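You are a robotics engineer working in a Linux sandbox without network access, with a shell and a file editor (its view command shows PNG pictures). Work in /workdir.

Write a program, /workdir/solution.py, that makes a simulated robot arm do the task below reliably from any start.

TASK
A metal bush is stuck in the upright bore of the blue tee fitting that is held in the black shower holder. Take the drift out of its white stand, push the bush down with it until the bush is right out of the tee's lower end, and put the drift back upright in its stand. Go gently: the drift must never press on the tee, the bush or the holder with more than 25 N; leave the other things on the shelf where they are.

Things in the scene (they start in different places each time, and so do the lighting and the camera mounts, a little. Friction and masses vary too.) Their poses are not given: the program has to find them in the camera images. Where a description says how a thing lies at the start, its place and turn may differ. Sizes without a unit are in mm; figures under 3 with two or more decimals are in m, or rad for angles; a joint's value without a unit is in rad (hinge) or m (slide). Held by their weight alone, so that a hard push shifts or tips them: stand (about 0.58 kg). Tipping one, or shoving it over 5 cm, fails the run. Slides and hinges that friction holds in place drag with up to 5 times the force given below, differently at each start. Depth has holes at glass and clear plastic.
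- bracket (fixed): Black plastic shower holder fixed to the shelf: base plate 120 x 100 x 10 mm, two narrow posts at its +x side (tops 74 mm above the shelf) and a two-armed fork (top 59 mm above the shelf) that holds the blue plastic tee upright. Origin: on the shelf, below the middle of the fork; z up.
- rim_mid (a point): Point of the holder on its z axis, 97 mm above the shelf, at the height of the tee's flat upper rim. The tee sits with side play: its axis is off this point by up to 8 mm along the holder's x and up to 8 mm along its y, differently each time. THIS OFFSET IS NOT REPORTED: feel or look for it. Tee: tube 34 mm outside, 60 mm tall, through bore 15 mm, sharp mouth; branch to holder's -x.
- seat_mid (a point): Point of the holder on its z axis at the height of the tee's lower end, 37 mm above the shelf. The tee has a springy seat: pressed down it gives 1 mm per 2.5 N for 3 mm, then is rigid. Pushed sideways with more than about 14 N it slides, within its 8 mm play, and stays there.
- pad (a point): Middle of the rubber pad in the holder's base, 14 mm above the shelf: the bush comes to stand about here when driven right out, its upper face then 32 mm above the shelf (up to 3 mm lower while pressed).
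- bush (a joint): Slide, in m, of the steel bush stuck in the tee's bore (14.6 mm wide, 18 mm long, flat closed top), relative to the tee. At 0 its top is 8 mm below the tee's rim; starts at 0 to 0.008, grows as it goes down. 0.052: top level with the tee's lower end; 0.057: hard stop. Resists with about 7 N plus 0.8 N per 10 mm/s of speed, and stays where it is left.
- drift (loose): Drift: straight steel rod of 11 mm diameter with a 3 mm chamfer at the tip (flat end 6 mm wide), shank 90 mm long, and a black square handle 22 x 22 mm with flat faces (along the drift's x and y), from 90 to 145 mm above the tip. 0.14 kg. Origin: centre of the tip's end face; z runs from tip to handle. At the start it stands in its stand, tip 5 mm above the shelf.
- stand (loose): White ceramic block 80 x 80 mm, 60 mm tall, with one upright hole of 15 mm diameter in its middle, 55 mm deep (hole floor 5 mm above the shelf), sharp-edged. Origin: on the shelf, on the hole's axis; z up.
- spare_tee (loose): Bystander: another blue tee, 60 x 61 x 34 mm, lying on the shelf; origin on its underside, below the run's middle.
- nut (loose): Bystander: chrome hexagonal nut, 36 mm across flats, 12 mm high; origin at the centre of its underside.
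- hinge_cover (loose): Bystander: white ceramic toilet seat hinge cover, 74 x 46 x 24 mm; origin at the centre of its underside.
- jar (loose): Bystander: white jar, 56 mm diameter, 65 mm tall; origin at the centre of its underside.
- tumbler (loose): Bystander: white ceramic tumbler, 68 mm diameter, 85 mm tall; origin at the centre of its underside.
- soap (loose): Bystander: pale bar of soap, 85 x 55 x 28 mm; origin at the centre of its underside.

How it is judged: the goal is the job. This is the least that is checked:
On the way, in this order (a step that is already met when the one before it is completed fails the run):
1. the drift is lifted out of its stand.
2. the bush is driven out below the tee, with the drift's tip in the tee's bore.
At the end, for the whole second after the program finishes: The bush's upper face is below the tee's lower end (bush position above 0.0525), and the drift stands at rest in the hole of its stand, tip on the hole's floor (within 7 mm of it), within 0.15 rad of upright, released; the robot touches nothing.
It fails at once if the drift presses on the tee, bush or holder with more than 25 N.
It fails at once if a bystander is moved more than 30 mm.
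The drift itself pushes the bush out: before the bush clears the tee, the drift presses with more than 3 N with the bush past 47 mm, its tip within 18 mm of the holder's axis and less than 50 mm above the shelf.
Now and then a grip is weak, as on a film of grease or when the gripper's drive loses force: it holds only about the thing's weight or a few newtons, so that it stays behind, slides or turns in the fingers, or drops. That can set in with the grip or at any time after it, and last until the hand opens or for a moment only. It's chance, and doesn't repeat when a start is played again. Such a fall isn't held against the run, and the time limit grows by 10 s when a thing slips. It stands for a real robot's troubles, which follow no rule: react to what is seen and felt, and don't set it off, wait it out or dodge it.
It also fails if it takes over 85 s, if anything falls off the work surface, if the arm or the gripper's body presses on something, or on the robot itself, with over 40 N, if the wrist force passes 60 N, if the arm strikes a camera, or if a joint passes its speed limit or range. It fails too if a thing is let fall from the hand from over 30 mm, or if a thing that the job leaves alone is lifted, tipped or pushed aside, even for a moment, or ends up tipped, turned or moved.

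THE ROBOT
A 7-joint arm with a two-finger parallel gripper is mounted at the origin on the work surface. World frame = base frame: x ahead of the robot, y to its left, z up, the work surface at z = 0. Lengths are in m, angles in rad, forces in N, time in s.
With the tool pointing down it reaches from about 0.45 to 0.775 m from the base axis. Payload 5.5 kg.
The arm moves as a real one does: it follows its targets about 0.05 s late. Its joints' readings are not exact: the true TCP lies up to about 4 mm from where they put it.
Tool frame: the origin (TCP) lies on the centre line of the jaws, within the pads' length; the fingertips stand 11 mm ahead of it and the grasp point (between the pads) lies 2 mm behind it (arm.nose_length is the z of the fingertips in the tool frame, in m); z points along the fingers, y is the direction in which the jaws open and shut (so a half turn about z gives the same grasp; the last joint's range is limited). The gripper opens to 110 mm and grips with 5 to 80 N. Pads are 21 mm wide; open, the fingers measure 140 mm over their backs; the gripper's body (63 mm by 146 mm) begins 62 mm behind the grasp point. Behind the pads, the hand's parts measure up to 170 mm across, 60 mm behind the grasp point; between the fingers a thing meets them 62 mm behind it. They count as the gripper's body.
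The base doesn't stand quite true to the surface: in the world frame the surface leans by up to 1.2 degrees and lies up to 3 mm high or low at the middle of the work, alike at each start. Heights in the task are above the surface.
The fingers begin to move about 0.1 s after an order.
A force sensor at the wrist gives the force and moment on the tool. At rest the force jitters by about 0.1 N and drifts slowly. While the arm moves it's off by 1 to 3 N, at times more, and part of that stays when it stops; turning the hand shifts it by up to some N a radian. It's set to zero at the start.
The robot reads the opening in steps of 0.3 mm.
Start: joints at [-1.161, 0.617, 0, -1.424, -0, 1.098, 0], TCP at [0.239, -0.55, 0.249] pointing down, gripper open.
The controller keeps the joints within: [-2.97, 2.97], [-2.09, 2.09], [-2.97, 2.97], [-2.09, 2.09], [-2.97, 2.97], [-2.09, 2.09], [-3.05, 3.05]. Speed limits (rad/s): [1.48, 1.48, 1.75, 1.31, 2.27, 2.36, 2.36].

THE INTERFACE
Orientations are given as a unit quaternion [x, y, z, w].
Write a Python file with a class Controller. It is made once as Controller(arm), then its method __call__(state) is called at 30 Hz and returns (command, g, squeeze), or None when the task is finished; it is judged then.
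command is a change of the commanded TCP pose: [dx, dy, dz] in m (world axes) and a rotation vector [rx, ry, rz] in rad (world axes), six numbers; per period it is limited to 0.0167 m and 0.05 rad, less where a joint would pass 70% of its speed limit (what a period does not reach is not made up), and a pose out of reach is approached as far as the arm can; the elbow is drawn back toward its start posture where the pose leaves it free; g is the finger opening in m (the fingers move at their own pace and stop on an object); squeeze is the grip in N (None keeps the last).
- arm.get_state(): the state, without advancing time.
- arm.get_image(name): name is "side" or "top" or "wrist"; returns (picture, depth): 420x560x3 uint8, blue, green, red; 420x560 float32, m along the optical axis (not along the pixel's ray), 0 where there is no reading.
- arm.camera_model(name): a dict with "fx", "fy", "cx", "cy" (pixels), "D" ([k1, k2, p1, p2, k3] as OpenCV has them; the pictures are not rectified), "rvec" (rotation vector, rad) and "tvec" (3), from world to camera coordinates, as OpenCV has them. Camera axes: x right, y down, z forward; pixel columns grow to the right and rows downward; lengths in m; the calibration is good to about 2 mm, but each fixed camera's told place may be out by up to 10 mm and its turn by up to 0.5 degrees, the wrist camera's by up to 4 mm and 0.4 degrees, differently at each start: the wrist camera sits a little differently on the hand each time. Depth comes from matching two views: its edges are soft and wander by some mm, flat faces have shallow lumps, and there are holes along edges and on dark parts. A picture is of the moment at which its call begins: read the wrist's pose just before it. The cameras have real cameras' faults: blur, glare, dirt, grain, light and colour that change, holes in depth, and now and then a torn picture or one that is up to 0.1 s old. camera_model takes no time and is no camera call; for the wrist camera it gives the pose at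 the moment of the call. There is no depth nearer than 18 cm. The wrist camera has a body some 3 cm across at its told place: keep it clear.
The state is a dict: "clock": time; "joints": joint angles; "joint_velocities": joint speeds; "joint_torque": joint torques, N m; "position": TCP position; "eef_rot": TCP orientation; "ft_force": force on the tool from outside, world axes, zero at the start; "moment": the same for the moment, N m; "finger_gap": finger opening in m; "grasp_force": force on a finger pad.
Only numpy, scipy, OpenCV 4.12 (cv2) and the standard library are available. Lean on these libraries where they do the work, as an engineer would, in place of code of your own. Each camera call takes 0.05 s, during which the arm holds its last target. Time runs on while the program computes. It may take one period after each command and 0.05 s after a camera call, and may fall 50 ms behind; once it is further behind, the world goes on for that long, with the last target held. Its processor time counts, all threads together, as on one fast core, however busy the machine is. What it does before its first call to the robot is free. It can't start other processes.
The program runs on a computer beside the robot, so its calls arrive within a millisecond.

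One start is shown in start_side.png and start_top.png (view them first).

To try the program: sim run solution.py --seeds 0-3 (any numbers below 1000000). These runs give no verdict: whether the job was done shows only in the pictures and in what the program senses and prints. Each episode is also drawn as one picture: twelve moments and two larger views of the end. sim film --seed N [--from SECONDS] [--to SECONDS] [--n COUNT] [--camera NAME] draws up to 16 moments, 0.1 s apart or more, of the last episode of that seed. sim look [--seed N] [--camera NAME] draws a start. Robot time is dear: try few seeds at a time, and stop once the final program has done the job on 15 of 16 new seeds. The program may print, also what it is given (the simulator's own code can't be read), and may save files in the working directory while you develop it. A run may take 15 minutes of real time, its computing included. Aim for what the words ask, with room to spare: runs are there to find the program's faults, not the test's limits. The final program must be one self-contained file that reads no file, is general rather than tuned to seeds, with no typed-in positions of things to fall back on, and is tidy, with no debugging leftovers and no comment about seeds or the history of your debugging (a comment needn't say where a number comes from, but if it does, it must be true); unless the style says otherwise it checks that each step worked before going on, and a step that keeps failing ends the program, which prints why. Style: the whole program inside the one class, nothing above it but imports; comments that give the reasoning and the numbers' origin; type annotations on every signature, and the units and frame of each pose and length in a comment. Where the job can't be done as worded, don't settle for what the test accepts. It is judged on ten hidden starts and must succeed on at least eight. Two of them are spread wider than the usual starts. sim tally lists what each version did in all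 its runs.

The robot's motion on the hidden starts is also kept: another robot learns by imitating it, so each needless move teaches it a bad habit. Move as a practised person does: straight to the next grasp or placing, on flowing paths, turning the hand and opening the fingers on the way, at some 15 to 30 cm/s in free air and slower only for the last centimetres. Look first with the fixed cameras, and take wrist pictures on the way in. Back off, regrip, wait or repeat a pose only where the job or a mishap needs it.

```bash
cd /workdir; ls -la; sim --help; nproc; python3 -c "import cv2,scipy,numpy;print(cv2.__version__,scipy.__version__,numpy.__version__)"; python3 -c "import matplotlib"
```

View /workdir/start_side.png

View /workdir/start_top.png

```text
total 744
drwxr-xr-x  3 agent agent   4096 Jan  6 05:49 .
drwxr-xr-x 23 root  root    4096 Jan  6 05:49 ..
drwxr-xr-x  2 agent agent   4096 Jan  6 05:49 pics
-rw-r--r--  1 agent agent 352292 Jan  1  1970 start_side.png
-rw-r--r--  1 agent agent 390041 Jan  1  1970 start_top.png
usage: sim [-h] {run,look,film,tally} ...

positional arguments:
  {run,look,film,tally}

options:
  -h, --help            show this help message and exit
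4
4.12.0 1.16.1 2.3.5
Traceback (most recent call last):
  File "<string>", line 1, in <module>
    import matplotlib
ModuleNotFoundError: No module named 'matplotlib'
```

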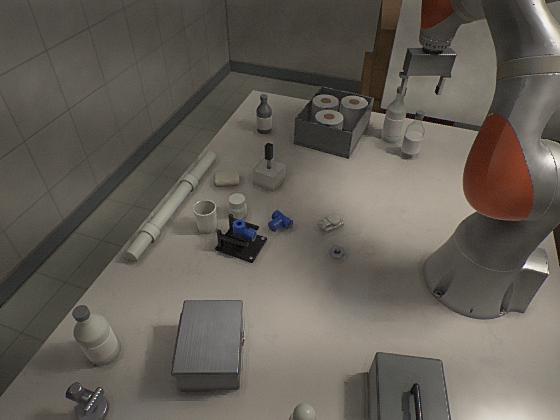

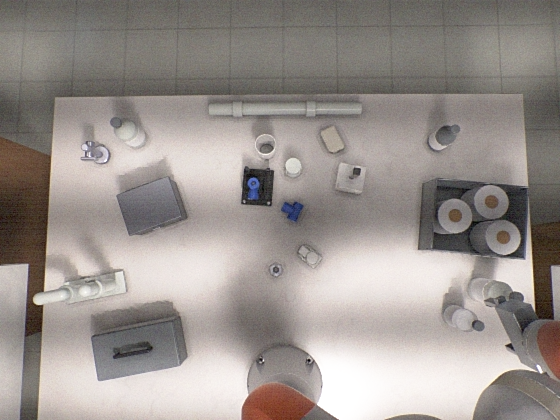

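```bash
cd /workdir; for c in run look film tally; do sim $c --help; done; ls -la pics; sim tally
```

```text
usage: sim run [-h] [--seeds SEEDS] [--film] program

positional arguments:
  program

options:
  -h, --help     show this help message and exit
  --seeds SEEDS
  --film
usage: sim look [-h] [--seed SEED] [--camera CAMERA]

options:
  -h, --help       show this help message and exit
  --seed SEED
  --camera CAMERA
usage: sim film [-h] [--seed SEED] [--from START] [--to STOP] [--n N]
                [--camera CAMERA]

options:
  -h, --help       show this help message and exit
  --seed SEED
  --from START
  --to STOP
  --n N
  --camera CAMERA
usage: sim tally [-h] [program]

positional arguments:
  program

options:
  -h, --help  show this help message and exit
total 8
drwxr-xr-x 2 agent agent 4096 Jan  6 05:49 .
drwxr-xr-x 3 agent agent 4096 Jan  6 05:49 ..
no runs yet
```

```bash
cd /workdir; mkdir -p data; cat > cap.py <<'E'
import numpy as np, pickle, time, os
class Controller:
    def __init__(s, arm):
        s.arm=arm
    def __call__(s, st):
        a=s.arm; d={'state':st}
        print(st, a.nose_length, [x for x in dir(a) if not x.startswith('_')])
        for n in ('top','side','wrist'):
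            d[n]=[(a.camera_model(n),)+tuple(a.get_image(n)) for _ in range(2)]
            print(n,d[n][0][0])
        pickle.dump(d,open('data/cap_%d.pkl'%time.time_ns(),'wb'))
        return None
E
time sim run cap.py --seeds 0-5; ls data pics
```

```text
seed 0: ran (1.6 s)
  peaks (forces smoothed over 0.04 s; joint_speed as a share of its limit): {'wrist_N': 0.03, 'joint_speed': 0.0}
  printed:
    {'clock': 0.0, 'joints': array([-1.16100160e+00,  6.17299279e-01,  3.00960707e-06, -1.42439906e+00,
            6.02405209e-08,  1.09829543e+00,  2.94964460e-06]), 'joint_velocities': array([-9.34990831e-04, -3.00823398e-04, -6.00682622e-04,  1.67509180e-04,
            3.78744597e-04,  1.16875709e-03,  9.41023114e-05]), 'joint_torque': array([ 4.34271408e-02, -5.95930892e+01, -4.52865511e-01,  2.50761417e+01,
           -6.48139945e-01, -1.02621123e-01,  1.70584357e-02]), 'position': array([ 0.23905822, -0.55033022,  0.248511  ]), 'eef_rot': array([ 5.48442814e-01,  8.36187683e-01, -4.37695277e-04,  6.68977007e-04]), 'ft_force': array([0., 0., 0.]), 'moment': array([-0.00307366, -0.00198815, -0.00462327]), 'grasp_force': 0.0, 'finger_gap': 0.110476} 0.011 ['Unreachable', 'camera_model', 'get_image', 'get_state', 'nose_length']
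    top {'fx': 379.84625, 'fy': 379.37375, 'cx': 276.07, 'cy': 211.2325, 'D': array([-0.05518,  0.06231, -0.00017,  0.00153, -0.02112]), 'rvec': array([ 2.1780281 , -2.16193838,  0.07110358]), 'tvec': array([0.00588661, 0.54895254, 1.19486953])}
    side {'fx': 405.2241666666667, 'fy': 405.0491666666667, 'cx': 279.6808333333333, 'cy': 214.36499999999998, 'D': array([-7.390e-03, -5.318e-02, -5.800e-04,  2.000e-05,  3.621e-02]), 'rvec': array([ 0.45355729, -2.76421296,  1.13035888]), 'tvec': array([0.51661624, 0.17254655, 1.10190429])}
    wrist {'fx': 234.94916666666668, 'fy': 234.94916666666668, 'cx': 279.5, 'cy': 209.5, 'D': array([0., 0., 0., 0., 0.]), 'rvec': array([-0.62088892,  2.99016231,  0.42514321]), 'tvec': array([-0.00566963,  0.5402011 ,  0.54726386])}
seed 1: ran (1.6 s)
  peaks (forces smoothed over 0.04 s; joint_speed as a share of its limit): {'wrist_N': 0.03, 'joint_speed': 0.0}
  printed:
    {'clock': 0.0, 'joints': array([-1.16099966e+00,  6.17301061e-01,  2.97694490e-07, -1.42440100e+00,
            6.09565129e-07,  1.09830057e+00, -8.93992359e-07]), 'joint_velocities': array([-8.15716643e-04,  2.09033241e-06,  9.55480810e-04,  8.73129424e-04,
            4.81130364e-04,  5.49630936e-04,  3.27782185e-04]), 'joint_torque': array([ 4.59167934e-02, -5.95745638e+01, -4.43959686e-01,  2.50981941e+01,
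           -6.31637772e-01, -9.55060793e-02,  1.67683780e-02]), 'position': array([ 0.23905705, -0.55032803,  0.24850924]), 'eef_rot': array([ 5.48441424e-01,  8.36188598e-01, -4.35718403e-04,  6.64974966e-04]), 'ft_force': array([0., 0., 0.]), 'moment': array([ 0.00456229, -0.0104383 ,  0.00308828]), 'grasp_force': 0.0, 'finger_gap': 0.110476} 0.011 ['Unreachable', 'camera_model', 'get_image', 'get_state', 'nose_length']
    top {'fx': 379.84625, 'fy': 379.37375, 'cx': 276.07, 'cy': 211.2325, 'D': array([-0.05518,  0.06231, -0.00017,  0.00153, -0.02112]), 'rvec': array([ 2.19538616, -2.16307544,  0.10074033]), 'tvec': array([-0.00345589,  0.54573637,  1.17256803])}
    side {'fx': 405.2241666666667, 'fy': 405.0491666666667, 'cx': 279.6808333333333, 'cy': 214.36499999999998, 'D': array([-7.390e-03, -5.318e-02, -5.800e-04,  2.000e-05,  3.621e-02]), 'rvec': array([ 0.40675395, -2.78142607,  1.14439186]), 'tvec': array([0.50668123, 0.16746172, 1.10643426])}
    wrist {'fx': 234.94916666666668, 'fy': 234.94916666666668, 'cx': 279.5, 'cy': 209.5, 'D': array([0., 0., 0., 0., 0.]), 'rvec': array([-0.62088892,  2.99016231,  0.42514321]), 'tvec': array([-0.00566864,  0.54020101,  0.54726464])}
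seed 2: ran (1.6 s)
  peaks (forces smoothed over 0.04 s; joint_speed as a share of its limit): {'wrist_N': 0.03, 'joint_speed': 0.0}
  printed:
    {'clock': 0.0, 'joints': array([-1.16099704e+00,  6.17301127e-01,  1.54838026e-06, -1.42439924e+00,
           -1.50610918e-06,  1.09830213e+00,  4.01964826e-07]), 'joint_velocities': array([ 3.89115825e-04,  3.27525713e-04,  5.63631881e-04, -4.27126937e-04,
            3.80440724e-04,  1.33447490e-04,  7.56512025e-05]), 'joint_torque': array([ 4.30929359e-02, -5.95915680e+01, -4.71647331e-01,  2.50759396e+01,
           -6.43064720e-01, -1.01363832e-01, -2.97969157e-03]), 'position': array([ 0.2390588 , -0.55032767,  0.24850982]), 'eef_rot': array([ 5.48440044e-01,  8.36189504e-01, -4.36237047e-04,  6.64711124e-04]), 'ft_force': array([0., 0., 0.]), 'moment': array([ 0.001149  ,  0.00599439, -0.00326477]), 'grasp_force': 0.0, 'finger_gap': 0.110476} 0.011 ['Unreachable', 'camera_model', 'get_image', 'get_state', 'nose_length']
    top {'fx': 379.84625, 'fy': 379.37375, 'cx': 276.07, 'cy': 211.2325, 'D': array([-0.05518,  0.06231, -0.00017,  0.00153, -0.02112]), 'rvec': array([ 2.15537437, -2.15660834,  0.0359631 ]), 'tvec': array([0.03812255, 0.54134195, 1.18001319])}
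    side {'fx': 405.2241666666667, 'fy': 405.0491666666667, 'cx': 279.6808333333333, 'cy': 214.36499999999998, 'D': array([-7.390e-03, -5.318e-02, -5.800e-04,  2.000e-05,  3.621e-02]), 'rvec': array([ 0.47874025, -2.75744654,  1.14274924]), 'tvec': array([0.52294725, 0.1875603 , 1.10885572])}
    wrist {'fx': 234.94916666666668, 'fy': 234.94916666666668, 'cx': 279.5, 'cy': 209.5, 'D': array([0., 0., 0., 0., 0.]), 'rvec': array([-0.62088892,  2.99016231,  0.42514321]), 'tvec': array([-0.00566834,  0.54019925,  0.54726552])}
seed 3: ran (1.6 s)
  peaks (forces smoothed over 0.04 s; joint_speed as a share of its limit): {'wrist_N': 0.03, 'joint_speed': 0.0}
  printed:
    {'clock': 0.0, 'joints': array([-1.16099893e+00,  6.17300778e-01, -3.93871122e-07, -1.42439947e+00,
            3.22678567e-06,  1.09829955e+00,  1.01515142e-06]), 'joint_velocities': array([-3.66433909e-05,  4.88504389e-04, -8.61373674e-05, -2.37217417e-04,
           -1.47266696e-05, -5.65782100e-04, -3.07161231e-05]), 'joint_torque': array([ 6.19010252e-02, -5.95836570e+01, -4.61975434e-01,  2.50590212e+01,
           -6.43546346e-01, -9.06112366e-02,  2.06347040e-02]), 'position': array([ 0.23905808, -0.55032868,  0.24850995]), 'eef_rot': array([ 5.48442649e-01,  8.36187794e-01, -4.35689461e-04,  6.66692887e-04]), 'ft_force': array([0., 0., 0.]), 'moment': array([-0.0030364 , -0.00422114, -0.00645486]), 'grasp_force': 0.0, 'finger_gap': 0.110476} 0.011 ['Unreachable', 'camera_model', 'get_image', 'get_state', 'nose_length']
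    top {'fx': 379.84625, 'fy': 379.37375, 'cx': 276.07, 'cy': 211.2325, 'D': array([-0.05518,  0.06231, -0.00017,  0.00153, -0.02112]), 'rvec': array([ 2.20537268, -2.1735012 ,  0.02527604]), 'tvec': array([-0.00638537,  0.52529003,  1.23124295])}
    side {'fx': 405.2241666666667, 'fy': 405.0491666666667, 'cx': 279.6808333333333, 'cy': 214.36499999999998, 'D': array([-7.390e-03, -5.318e-02, -5.800e-04,  2.000e-05,  3.621e-02]), 'rvec': array([ 0.44237506, -2.78429096,  1.1292153 ]), 'tvec': array([0.51835818, 0.15321576, 1.11449049])}
    wrist {'fx': 234.94916666666668, 'fy': 234.94916666666668, 'cx': 279.5, 'cy': 209.5, 'D': array([0., 0., 0., 0., 0.]), 'rvec': array([-0.62088892,  2.99016231,  0.42514321]), 'tvec': array([-0.00566931,  0.54020078,  0.54726422])}
seed 4: ran (1.6 s)
  peaks (forces smoothed over 0.04 s; joint_speed as a share of its limit): {'wrist_N': 0.03, 'joint_speed': 0.0}
  printed:
    {'clock': 0.0, 'joints': array([-1.16099920e+00,  6.17301143e-01,  9.99259387e-07, -1.42439791e+00,
            1.01520710e-06,  1.09829941e+00, -3.20473291e-06]), 'joint_velocities': array([-3.55166346e-04, -3.25227503e-04, -2.99631733e-04,  3.59875054e-04,
            2.98100826e-04, -2.32884019e-04, -3.28309343e-05]), 'joint_torque': array([ 4.97410901e-02, -5.96065607e+01, -4.68745209e-01,  2.50793369e+01,
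           -6.51973771e-01, -7.69755464e-02, -7.46746250e-03]), 'position': array([ 0.23905843, -0.55032929,  0.24851029]), 'eef_rot': array([ 5.48440104e-01,  8.36189463e-01, -4.36540888e-04,  6.66927697e-04]), 'ft_force': array([0., 0., 0.]), 'moment': array([ 0.01198937, -0.00861127,  0.01287521]), 'grasp_force': 0.0, 'finger_gap': 0.110476} 0.011 ['Unreachable', 'camera_model', 'get_image', 'get_state', 'nose_length']
    top {'fx': 379.84625, 'fy': 379.37375, 'cx': 276.07, 'cy': 211.2325, 'D': array([-0.05518,  0.06231, -0.00017,  0.00153, -0.02112]), 'rvec': array([ 2.1367648 , -2.20366238,  0.0689176 ]), 'tvec': array([0.01840434, 0.559207  , 1.19515401])}
    side {'fx': 405.2241666666667, 'fy': 405.0491666666667, 'cx': 279.6808333333333, 'cy': 214.36499999999998, 'D': array([-7.390e-03, -5.318e-02, -5.800e-04,  2.000e-05,  3.621e-02]), 'rvec': array([ 0.46631906, -2.74819917,  1.12811812]), 'tvec': array([0.52897999, 0.16906604, 1.09553489])}
    wrist {'fx': 234.94916666666668, 'fy': 234.94916666666668, 'cx': 279.5, 'cy': 209.5, 'D': array([0., 0., 0., 0., 0.]), 'rvec': array([-0.62088892,  2.99016231,  0.42514321]), 'tvec': array([-0.00566828,  0.54020144,  0.54726475])}
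seed 5: ran (1.6 s)
  peaks (forces smoothed over 0.04 s; joint_speed as a share of its limit): {'wrist_N': 0.03, 'joint_speed': 0.0}
  printed:
    {'clock': 0.0, 'joints': array([-1.16099878e+00,  6.17299081e-01,  4.93622289e-07, -1.42440243e+00,
            1.38461415e-06,  1.09829697e+00, -3.79370781e-06]), 'joint_velocities': array([-0.0005194 , -0.00068604,  0.00032286,  0.00015479,  0.0003448 ,
           -0.00109822, -0.00050574]), 'joint_torque': array([ 5.74679796e-02, -5.96110601e+01, -4.51766405e-01,  2.50504941e+01,
           -6.55316720e-01, -1.05964580e-01,  2.46183631e-02]), 'position': array([ 0.23905802, -0.55032821,  0.24850992]), 'eef_rot': array([ 5.48439924e-01,  8.36189580e-01, -4.36520558e-04,  6.66929449e-04]), 'ft_force': array([0., 0., 0.]), 'moment': array([-0.00101324,  0.00271212,  0.00434756]), 'grasp_force': 0.0, 'finger_gap': 0.110476} 0.011 ['Unreachable', 'camera_model', 'get_image', 'get_state', 'nose_length']
    top {'fx': 379.84625, 'fy': 379.37375, 'cx': 276.07, 'cy': 211.2325, 'D': array([-0.05518,  0.06231, -0.00017,  0.00153, -0.02112]), 'rvec': array([ 2.16743253, -2.18926807,  0.06981449]), 'tvec': array([0.00512389, 0.53927615, 1.20932365])}
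    side {'fx': 405.2241666666667, 'fy': 405.0491666666667, 'cx': 279.6808333333333, 'cy': 214.36499999999998, 'D': array([-7.390e-03, -5.318e-02, -5.800e-04,  2.000e-05,  3.621e-02]), 'rvec': array([ 0.40500965, -2.77954853,  1.11297011]), 'tvec': array([0.51211841, 0.1580511 , 1.11819567])}
    wrist {'fx': 234.94916666666668, 'fy': 234.94916666666668, 'cx': 279.5, 'cy': 209.5, 'D': array([0., 0., 0., 0., 0.]), 'rvec': array([-0.62088892,  2.99016231,  0.42514321]), 'tvec': array([-0.00566902,  0.54019932,  0.54726499])}
6 run
data:
cap_1799214599366731511.pkl
cap_1799214599715872001.pkl
cap_1799214599891087970.pkl
cap_1799214599917057507.pkl
cap_1799214609362693403.pkl
cap_1799214609598591590.pkl

pics:

real	0m20.738s
user	0m0.036s
sys	0m0.008s
```

```bash
cd /workdir; cat > v.py <<'E'
import numpy as np,cv2,pickle,glob
from scipy.spatial.transform import Rotation as R
def cloud(m,d):
    K=np.array([[m['fx'],0,m['cx']],[0,m['fy'],m['cy']],[0,0,1]])
    v,u=np.mgrid[:420,:560]
    n=cv2.undistortPoints(np.stack([u,v],-1).reshape(-1,1,2).astype(np.float32),K,m['D']).reshape(420,560,2)
    p=np.dstack([n*d[...,None],d]); Rm=R.from_rotvec(m['rvec']).as_matrix()
    return (p-m['tvec'])@Rm
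if __name__=='__main__':
  rows=[];rows2=[]
  for f in sorted(glob.glob('data/cap_*.pkl')):
    d=pickle.load(open(f,'rb'))
    for n,rr,box in (('top',rows,(190,100,400,260)),('side',rows2,(160,120,370,280))):
        m,im,dp=d[n][0]; P=cloud(m,dp)
        h=cv2.applyColorMap(np.clip((P[...,2]+.02)/.18*255,0,255).astype(np.uint8),cv2.COLORMAP_TURBO);h[dp==0]=0
        x0,y0,x1,y1=box
        rr.append(np.hstack([cv2.resize(a[y0:y1,x0:x1],None,fx=2.3,fy=2.3,interpolation=cv2.INTER_CUBIC if a is im else 0) for a in (im,h)]))
  for nm,rr in (('t',rows),('s',rows2)):
    cv2.imwrite(nm+'.png',np.vstack([np.hstack(rr[i:i+2]) for i in (0,2,4)]))
  m,im,dp=d['wrist'][0]; cv2.imwrite('w.png',im)
  st=d['state'];Rt=R.from_quat(st['eef_rot']).as_matrix();Rc=R.from_rotvec(m['rvec']).as_matrix()
  print(Rt, Rt.T@(-Rc.T@m['tvec']-st['position']),Rt.T@Rc.T)
  for n in('top','side'):
    m=d[n][0][0];print(-R.from_rotvec(m['rvec']).as_matrix().T@m['tvec'])
E
python3 v.py
```

View /workdir/t.png

View /workdir/s.png

View /workdir/w.png

```text
[[-3.98426016e-01  9.17200253e-01  6.36522766e-04]
 [ 9.17199089e-01  3.98426524e-01 -1.46160157e-03]
 [-1.59418889e-03  1.47800990e-06 -9.99998729e-01]] [-0.07159374 -0.00545447 -0.12626019] [[ 1.98592486e-04  9.59870976e-01  2.80441920e-01]
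 [-9.99999551e-01  4.50428880e-04 -8.33545900e-04]
 [-9.26415656e-04 -2.80441628e-01  9.59870634e-01]]
[ 0.45919652 -0.02004126  1.23700494]
[0.27694513 0.78730621 0.90113826]
```

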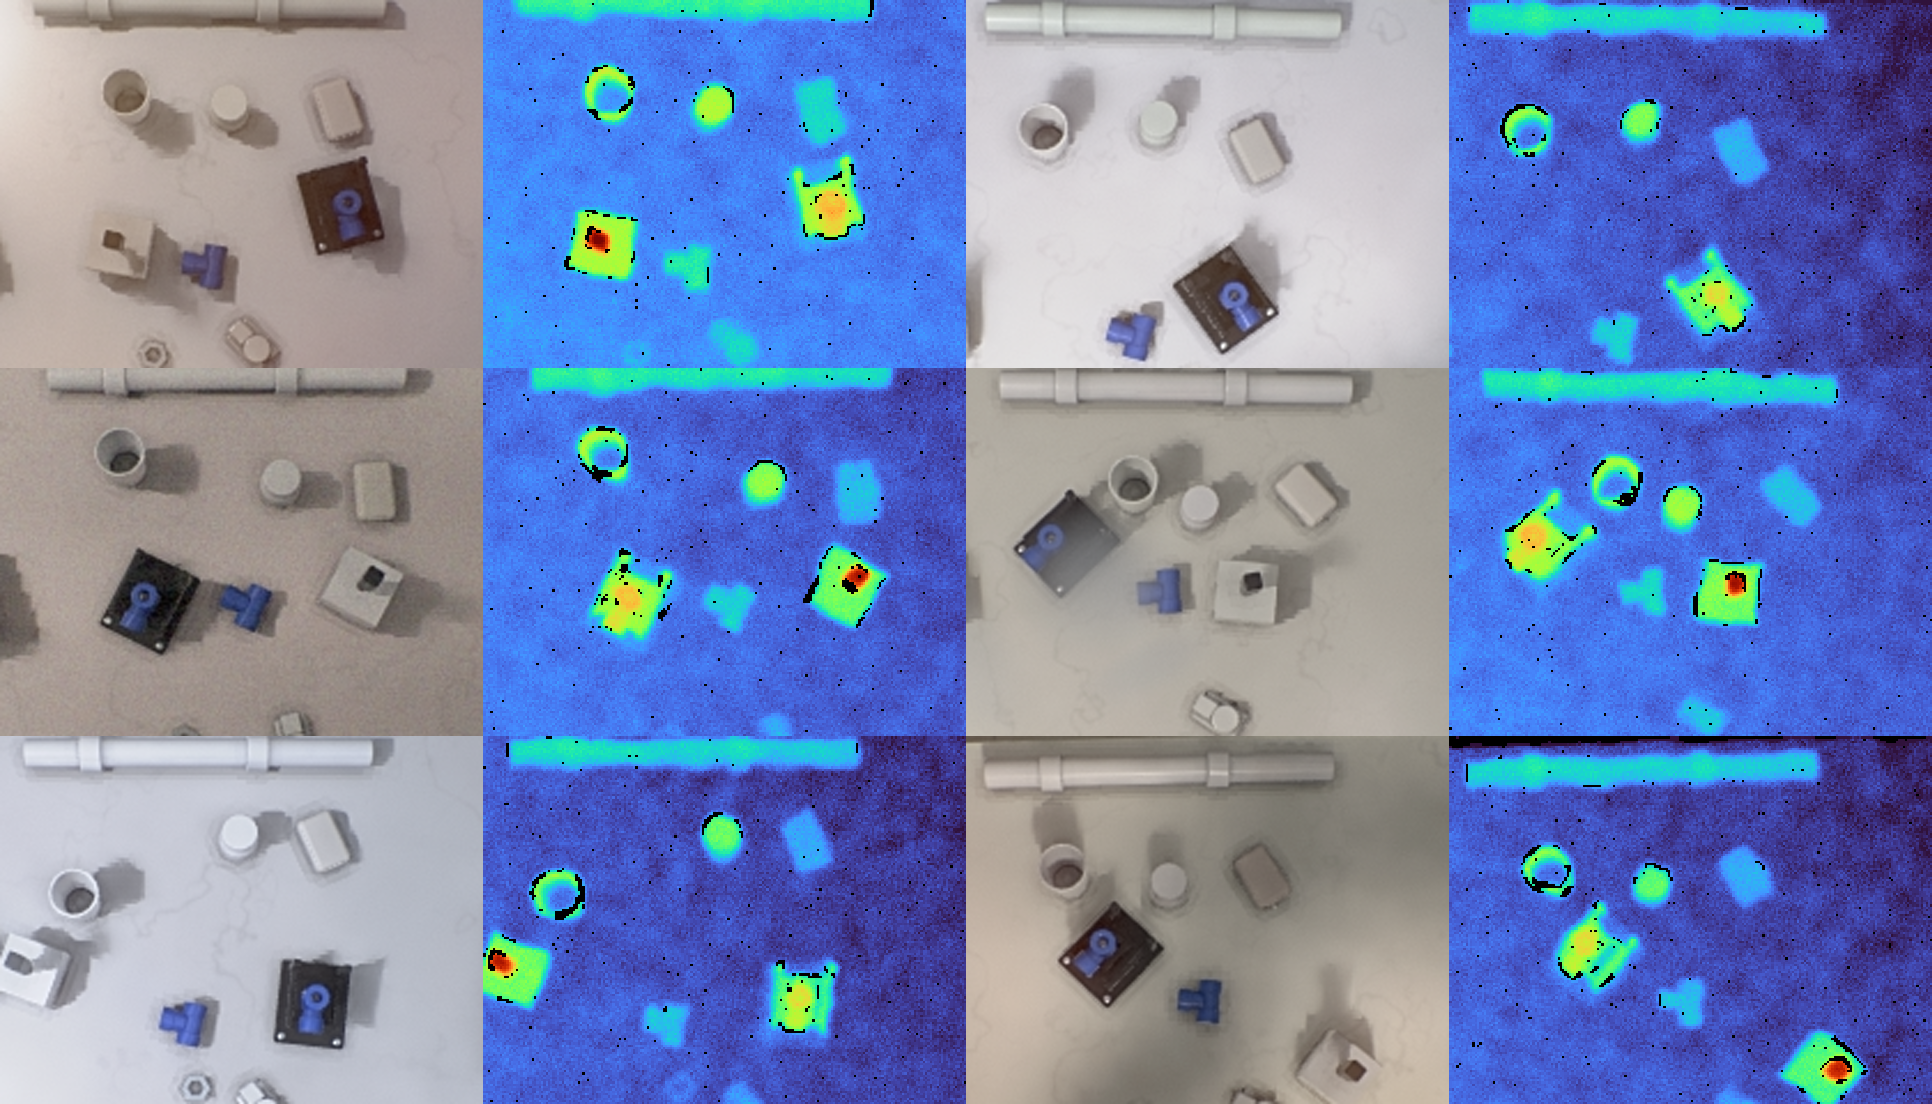

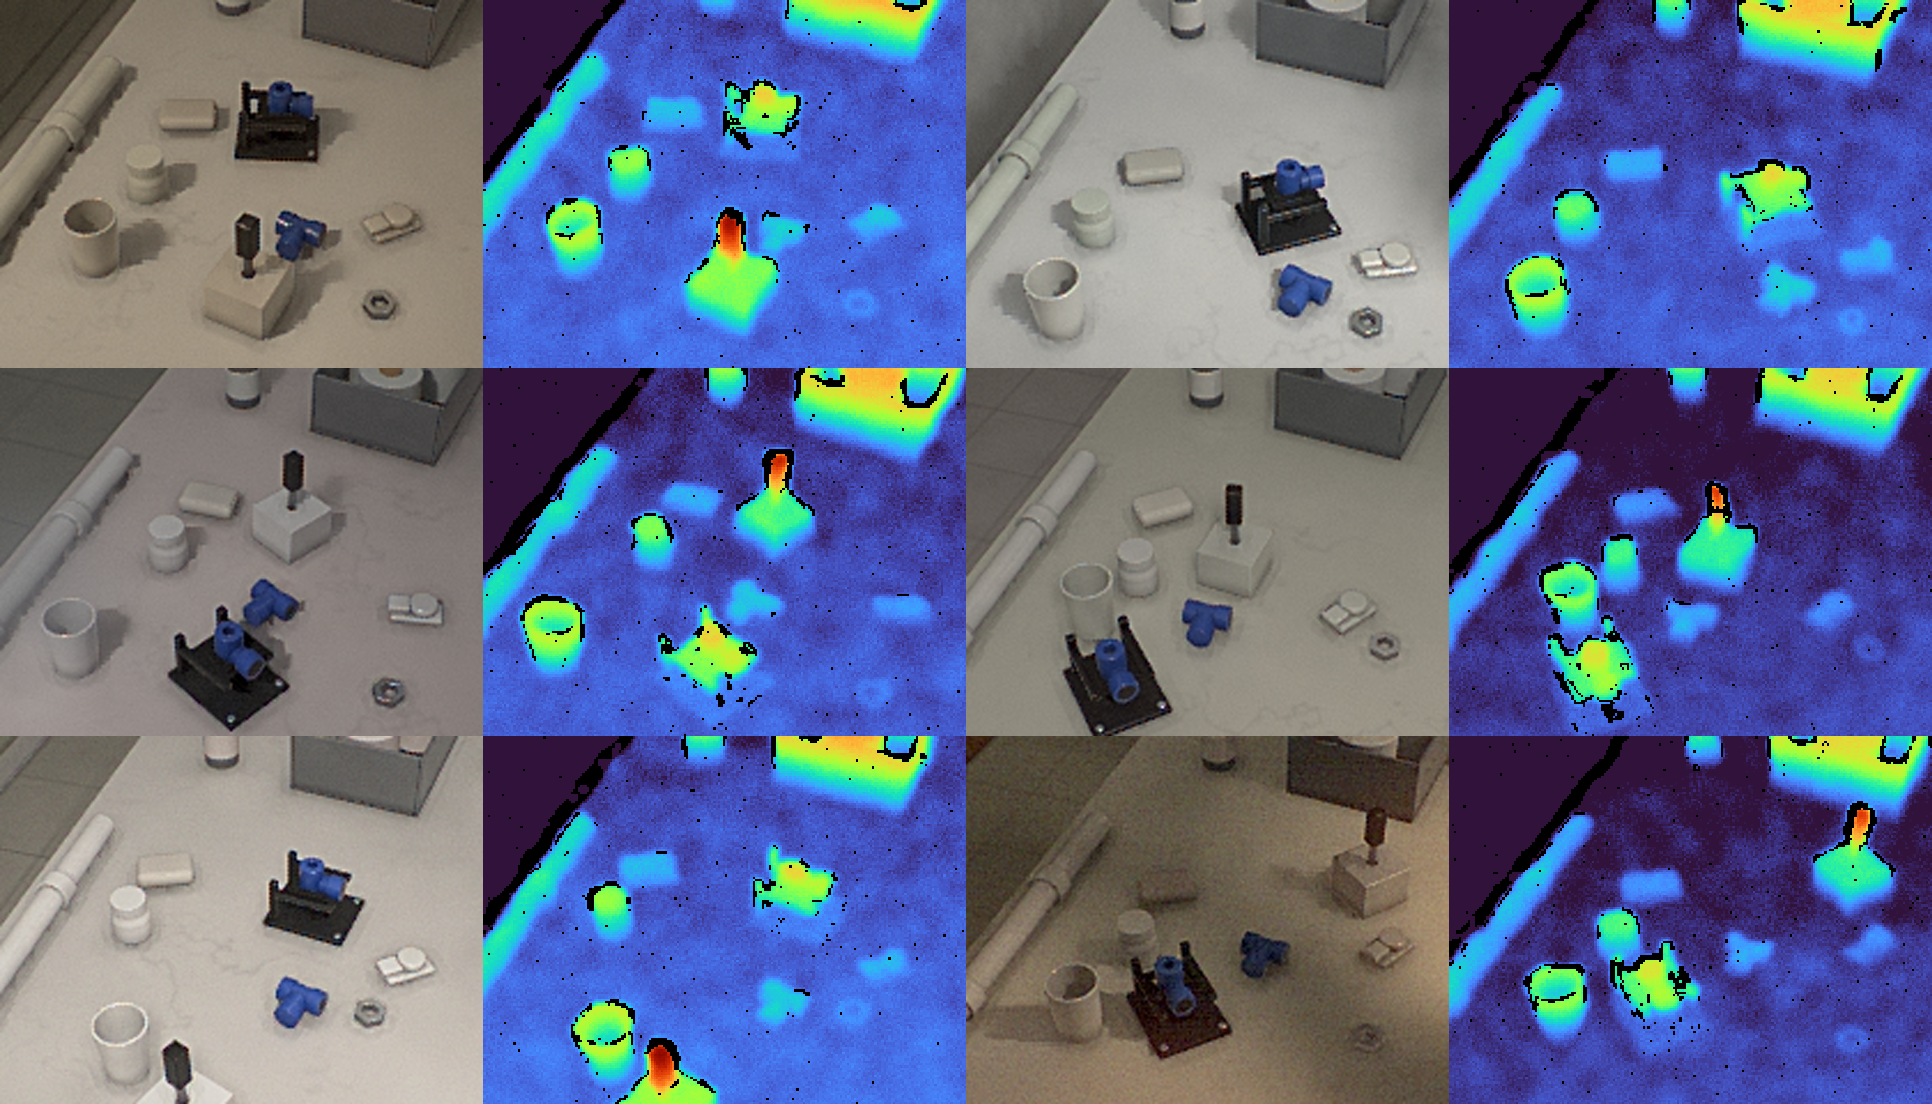

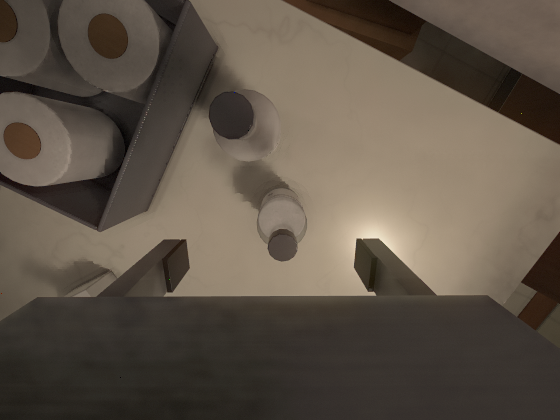

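```bash
cd /workdir; cat > t1.py <<'E'
from v import *
for f in sorted(glob.glob('data/cap_*.pkl')):
    d=pickle.load(open(f,'rb'))
    for cam in ('top','side'):
        m,im,dp=d[cam][0];P=cloud(m,dp);r=np.hypot(P[...,0],P[...,1])
        ok=(dp>0)&(P[...,0]>.25)&(P[...,0]<.85)&(abs(P[...,1])<.45)
        Q=P[ok][::7];A=np.c_[Q[:,:2],np.ones(len(Q))];s=abs(Q[:,2])<.025
        for t in(.012,.006,.005): c=np.linalg.lstsq(A[s],Q[s,2],rcond=None)[0];s=abs(A@c-Q[:,2])<t
        H=P[...,2]-P[...,:2]@c[:2]-c[2]
        print(cam,c.round(4),np.std((A@c-Q[:,2])[s]).round(4))
        n,l,st,_=cv2.connectedComponentsWithStats(((dp>0)&(H>.115)&(P[...,0]>.2)&(r<.95)).astype(np.uint8))
        for i in range(1,n):
            if st[i,4]>5 and cam=='top':print('   hi',st[i,4],np.median(P[l==i],0).round(3),H[l==i].max().round(3),np.median(im[l==i],0))
        b=im.astype(float);bl=(b[...,0]-b[...,2])/(b[...,0]+b[...,2]+10)
        n,l,st,_=cv2.connectedComponentsWithStats(((dp>0)&(bl>.15)&ok).astype(np.uint8))
        for i in range(1,n):
            if st[i,4]>25:print('   blue',st[i,4],np.median(P[l==i],0).round(3),np.percentile(H[l==i],90).round(3),np.median(im[l==i],0))
E
python3 t1.py
```

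```text
top [-0.011   0.0098  0.0166] 0.0024
   hi 268 [0.792 0.478 0.15 ] 0.172 [170. 172. 175.]
   hi 122 [ 0.776 -0.503  0.137] 0.149 [88.  83.5 97. ]
   hi 32 [ 0.596 -0.621  0.12 ] 0.12 [141. 143. 150.]
   hi 15 [ 0.565 -0.584  0.121] 0.12 [144. 146. 155.]
   hi 53 [0.539 0.105 0.15 ] 0.152 [ 57.  76. 100.]
   hi 17 [ 0.534 -0.507  0.122] 0.119 [ 65.  86. 115.]
   hi 38 [ 0.481 -0.629  0.121] 0.121 [137. 141. 150.]
   hi 6 [ 0.454 -0.613  0.121] 0.117 [143.5 145.5 152.5]
   hi 11 [ 0.438 -0.661  0.122] 0.119 [139. 141. 148.]
   hi 6 [ 0.442 -0.621  0.122] 0.117 [142. 144. 151.]
   hi 341 [0.32  0.527 0.192] 0.221 [117. 124. 137.]
   hi 405 [0.291 0.658 0.163] 0.163 [144. 154. 164.]
   hi 7719 [ 0.235 -0.489  0.581] 0.679 [ 93.  95. 122.]
   hi 95 [ 0.225 -0.535  0.182] 0.182 [77. 75. 80.]
   hi 270 [ 0.206 -0.192  0.703] 0.702 [103. 105. 108.]
   blue 40 [ 0.592 -0.194  0.1  ] 0.095 [109.5  71.   77. ]
   blue 43 [ 0.562 -0.198  0.091] 0.085 [109.  68.  74.]
side [-0.0061  0.0089  0.0043] 0.0022
   blue 193 [ 0.591 -0.187  0.075] 0.092 [74. 43. 32.]
   blue 223 [0.516 0.005 0.026] 0.031 [74. 45. 39.]
top [-0.0099  0.0244  0.0033] 0.0024
   hi 285 [0.786 0.495 0.14 ] 0.17 [151. 155. 155.]
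   hi 91 [ 0.77  -0.485  0.113] 0.151 [115. 107. 104.]
   hi 78 [ 0.567 -0.615  0.099] 0.121 [ 98.5 107.  134. ]
   hi 15 [ 0.547 -0.479  0.102] 0.118 [187. 184. 183.]
   hi 7 [ 0.549 -0.46   0.103] 0.119 [195. 191. 189.]
   hi 54 [0.44  0.31  0.146] 0.153 [ 84.   90.  102.5]
   hi 354 [0.312 0.544 0.185] 0.216 [154.  158.5 160. ]
   hi 6689 [ 0.232 -0.48   0.533] 0.675 [100.  99. 109.]
   hi 390 [0.284 0.672 0.157] 0.157 [212. 217. 214.]
   hi 94 [ 0.219 -0.517  0.163] 0.185 [96. 88. 93.]
   blue 187 [ 0.48  -0.094  0.075] 0.091 [174. 111. 100.]
   blue 252 [0.439 0.044 0.03 ] 0.034 [175. 110. 102.]
side [-0.0119  0.0164  0.0038] 0.0023
   blue 222 [ 0.485 -0.097  0.073] 0.092 [119.   63.   41.5]
   blue 335 [0.442 0.043 0.026] 0.033 [135.  77.  54.]
top [-0.0066  0.0192  0.006 ] 0.0024
   hi 156 [0.801 0.49  0.136] 0.174 [107.  111.5 115. ]
   hi 124 [ 0.782 -0.494  0.126] 0.155 [75.  76.  78.5]
   hi 54 [ 0.592 -0.184  0.139] 0.154 [44.5 43.5 46. ]
   hi 33 [ 0.595 -0.633  0.106] 0.12 [130. 135. 139.]
   hi 8 [ 0.598 -0.608  0.106] 0.117 [130.5 140.  145. ]
   hi 6 [ 0.586 -0.612  0.106] 0.119 [ 63.5  89.  115. ]
   hi 7 [ 0.551 -0.584  0.106] 0.116 [128. 137. 141.]
   hi 7 [ 0.475 -0.681  0.105] 0.118 [130. 138. 142.]
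   hi 7 [ 0.464 -0.65   0.107] 0.118 [ 63.  86. 112.]
   hi 7 [ 0.464 -0.668  0.106] 0.119 [124. 134. 136.]
   hi 8 [ 0.445 -0.651  0.107] 0.118 [126.  134.  137.5]
   hi 338 [0.324 0.537 0.184] 0.221 [101. 106. 112.]
   hi 2884 [ 0.279 -0.518  0.385] 0.519 [ 86.  89. 101.]
   hi 394 [0.298 0.673 0.158] 0.16 [159. 166. 173.]
   hi 83 [ 0.228 -0.527  0.17 ] 0.184 [75. 79. 81.]
   hi 2783 [ 0.221 -0.357  0.645] 0.68 [100. 106. 112.]
   hi 39 [ 0.205 -0.187  0.683] 0.69 [103. 108. 114.]
   blue 251 [0.56  0.112 0.085] 0.094 [103.  65.  54.]
   blue 263 [ 0.57  -0.028  0.03 ] 0.033 [112.  67.  53.]
side [-0.0024  0.0193 -0.0018] 0.0022
   blue 278 [ 0.574 -0.013  0.024] 0.032 [98. 52. 40.]
   blue 294 [0.566 0.121 0.078] 0.091 [97. 53. 39.]
top [-0.0114  0.0163  0.0106] 0.0024
   hi 246 [0.797 0.484 0.141] 0.174 [125.  129.5 134.5]
   hi 90 [ 0.779 -0.5    0.125] 0.151 [114. 113. 111.]
   hi 43 [ 0.591 -0.101  0.143] 0.152 [55. 55. 61.]
   hi 44 [ 0.582 -0.63   0.111] 0.12 [148. 150. 158.]
   hi 8 [ 0.56 -0.63  0.11] 0.119 [118.5 120.5 138. ]
   hi 78 [ 0.53  -0.502  0.113] 0.12 [ 87.5 111.5 146. ]
   hi 16 [ 0.469 -0.639  0.111] 0.121 [ 78. 104. 137.]
   hi 10 [ 0.465 -0.628  0.111] 0.117 [ 76. 103. 133.]
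   hi 367 [0.325 0.536 0.193] 0.219 [131. 137. 140.]
   hi 383 [0.297 0.67  0.164] 0.16 [136. 139. 142.]
   hi 6957 [ 0.234 -0.483  0.559] 0.679 [88. 92. 99.]
   hi 77 [ 0.224 -0.526  0.175] 0.185 [74. 74. 73.]
   hi 113 [ 0.205 -0.189  0.689] 0.695 [90. 95. 98.]
   blue 142 [0.647 0.173 0.09 ] 0.094 [134.   95.5  88. ]
   blue 157 [0.593 0.007 0.034] 0.035 [140.  99.  90.]
side [-0.0153  0.0196 -0.002 ] 0.0022
   blue 282 [0.587 0.022 0.015] 0.032 [104.   57.   42.5]
   blue 295 [0.641 0.177 0.07 ] 0.094 [94. 52. 38.]
top [-0.0089  0.0163  0.0011] 0.0024
   hi 266 [0.792 0.482 0.136] 0.174 [171.5 162.  161. ]
   hi 112 [ 0.774 -0.495  0.121] 0.152 [121. 111. 104.]
   hi 51 [0.571 0.23  0.139] 0.15 [131. 121. 118.]
   hi 7 [ 0.555 -0.645  0.102] 0.117 [193. 181. 182.]
   hi 9 [ 0.531 -0.513  0.105] 0.119 [116. 137. 162.]
   hi 12 [ 0.507 -0.513  0.104] 0.119 [192.5 188.  195.5]
   hi 79 [ 0.473 -0.617  0.103] 0.121 [196. 186. 187.]
   hi 361 [0.321 0.536 0.175] 0.218 [179. 170. 167.]
   hi 4059 [ 0.267 -0.503  0.468] 0.588 [101. 108. 134.]
   hi 363 [0.296 0.668 0.153] 0.162 [170. 158. 153.]
   hi 98 [ 0.219 -0.527  0.166] 0.184 [120. 108. 103.]
   hi 2835 [ 0.216 -0.371  0.643] 0.679 [129. 123. 122.]
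   hi 339 [ 0.202 -0.19   0.701] 0.717 [115. 108. 105.]
   blue 258 [ 0.516 -0.154  0.072] 0.092 [150.  83.  68.]
   blue 270 [0.498 0.018 0.024] 0.033 [177.5 101.   84. ]
side [-0.0056  0.0195  0.0051] 0.0022
   blue 243 [ 0.52  -0.144  0.072] 0.09 [128.  70.  49.]
   blue 296 [0.5   0.029 0.027] 0.029 [146.  80.  58.]
top [-0.0113  0.0179  0.0028] 0.0024
   hi 268 [0.79  0.487 0.132] 0.173 [146.5 156.  165.5]
   hi 89 [ 0.769 -0.494  0.115] 0.15 [70. 69. 71.]
   hi 62 [ 0.445 -0.234  0.134] 0.155 [57.  69.  89.5]
   hi 3826 [ 0.266 -0.502  0.449] 0.579 [ 70.  80. 110.]
   hi 350 [0.317 0.538 0.174] 0.219 [154. 162. 174.]
   hi 377 [0.292 0.67  0.154] 0.16 [170. 176. 188.]
   hi 78 [ 0.215 -0.523  0.163] 0.178 [ 98.  109.5 127. ]
   hi 2826 [ 0.216 -0.368  0.639] 0.673 [78. 88. 96.]
   blue 167 [0.613 0.09  0.077] 0.091 [128.  83.  78.]
   blue 228 [ 0.546 -0.053  0.024] 0.033 [90. 56. 45.]
side [-0.0116  0.02   -0.0038] 0.0023
   blue 206 [ 0.553 -0.051  0.016] 0.032 [50. 31. 26.]
   blue 182 [0.62  0.087 0.073] 0.094 [71. 44. 37.]
```

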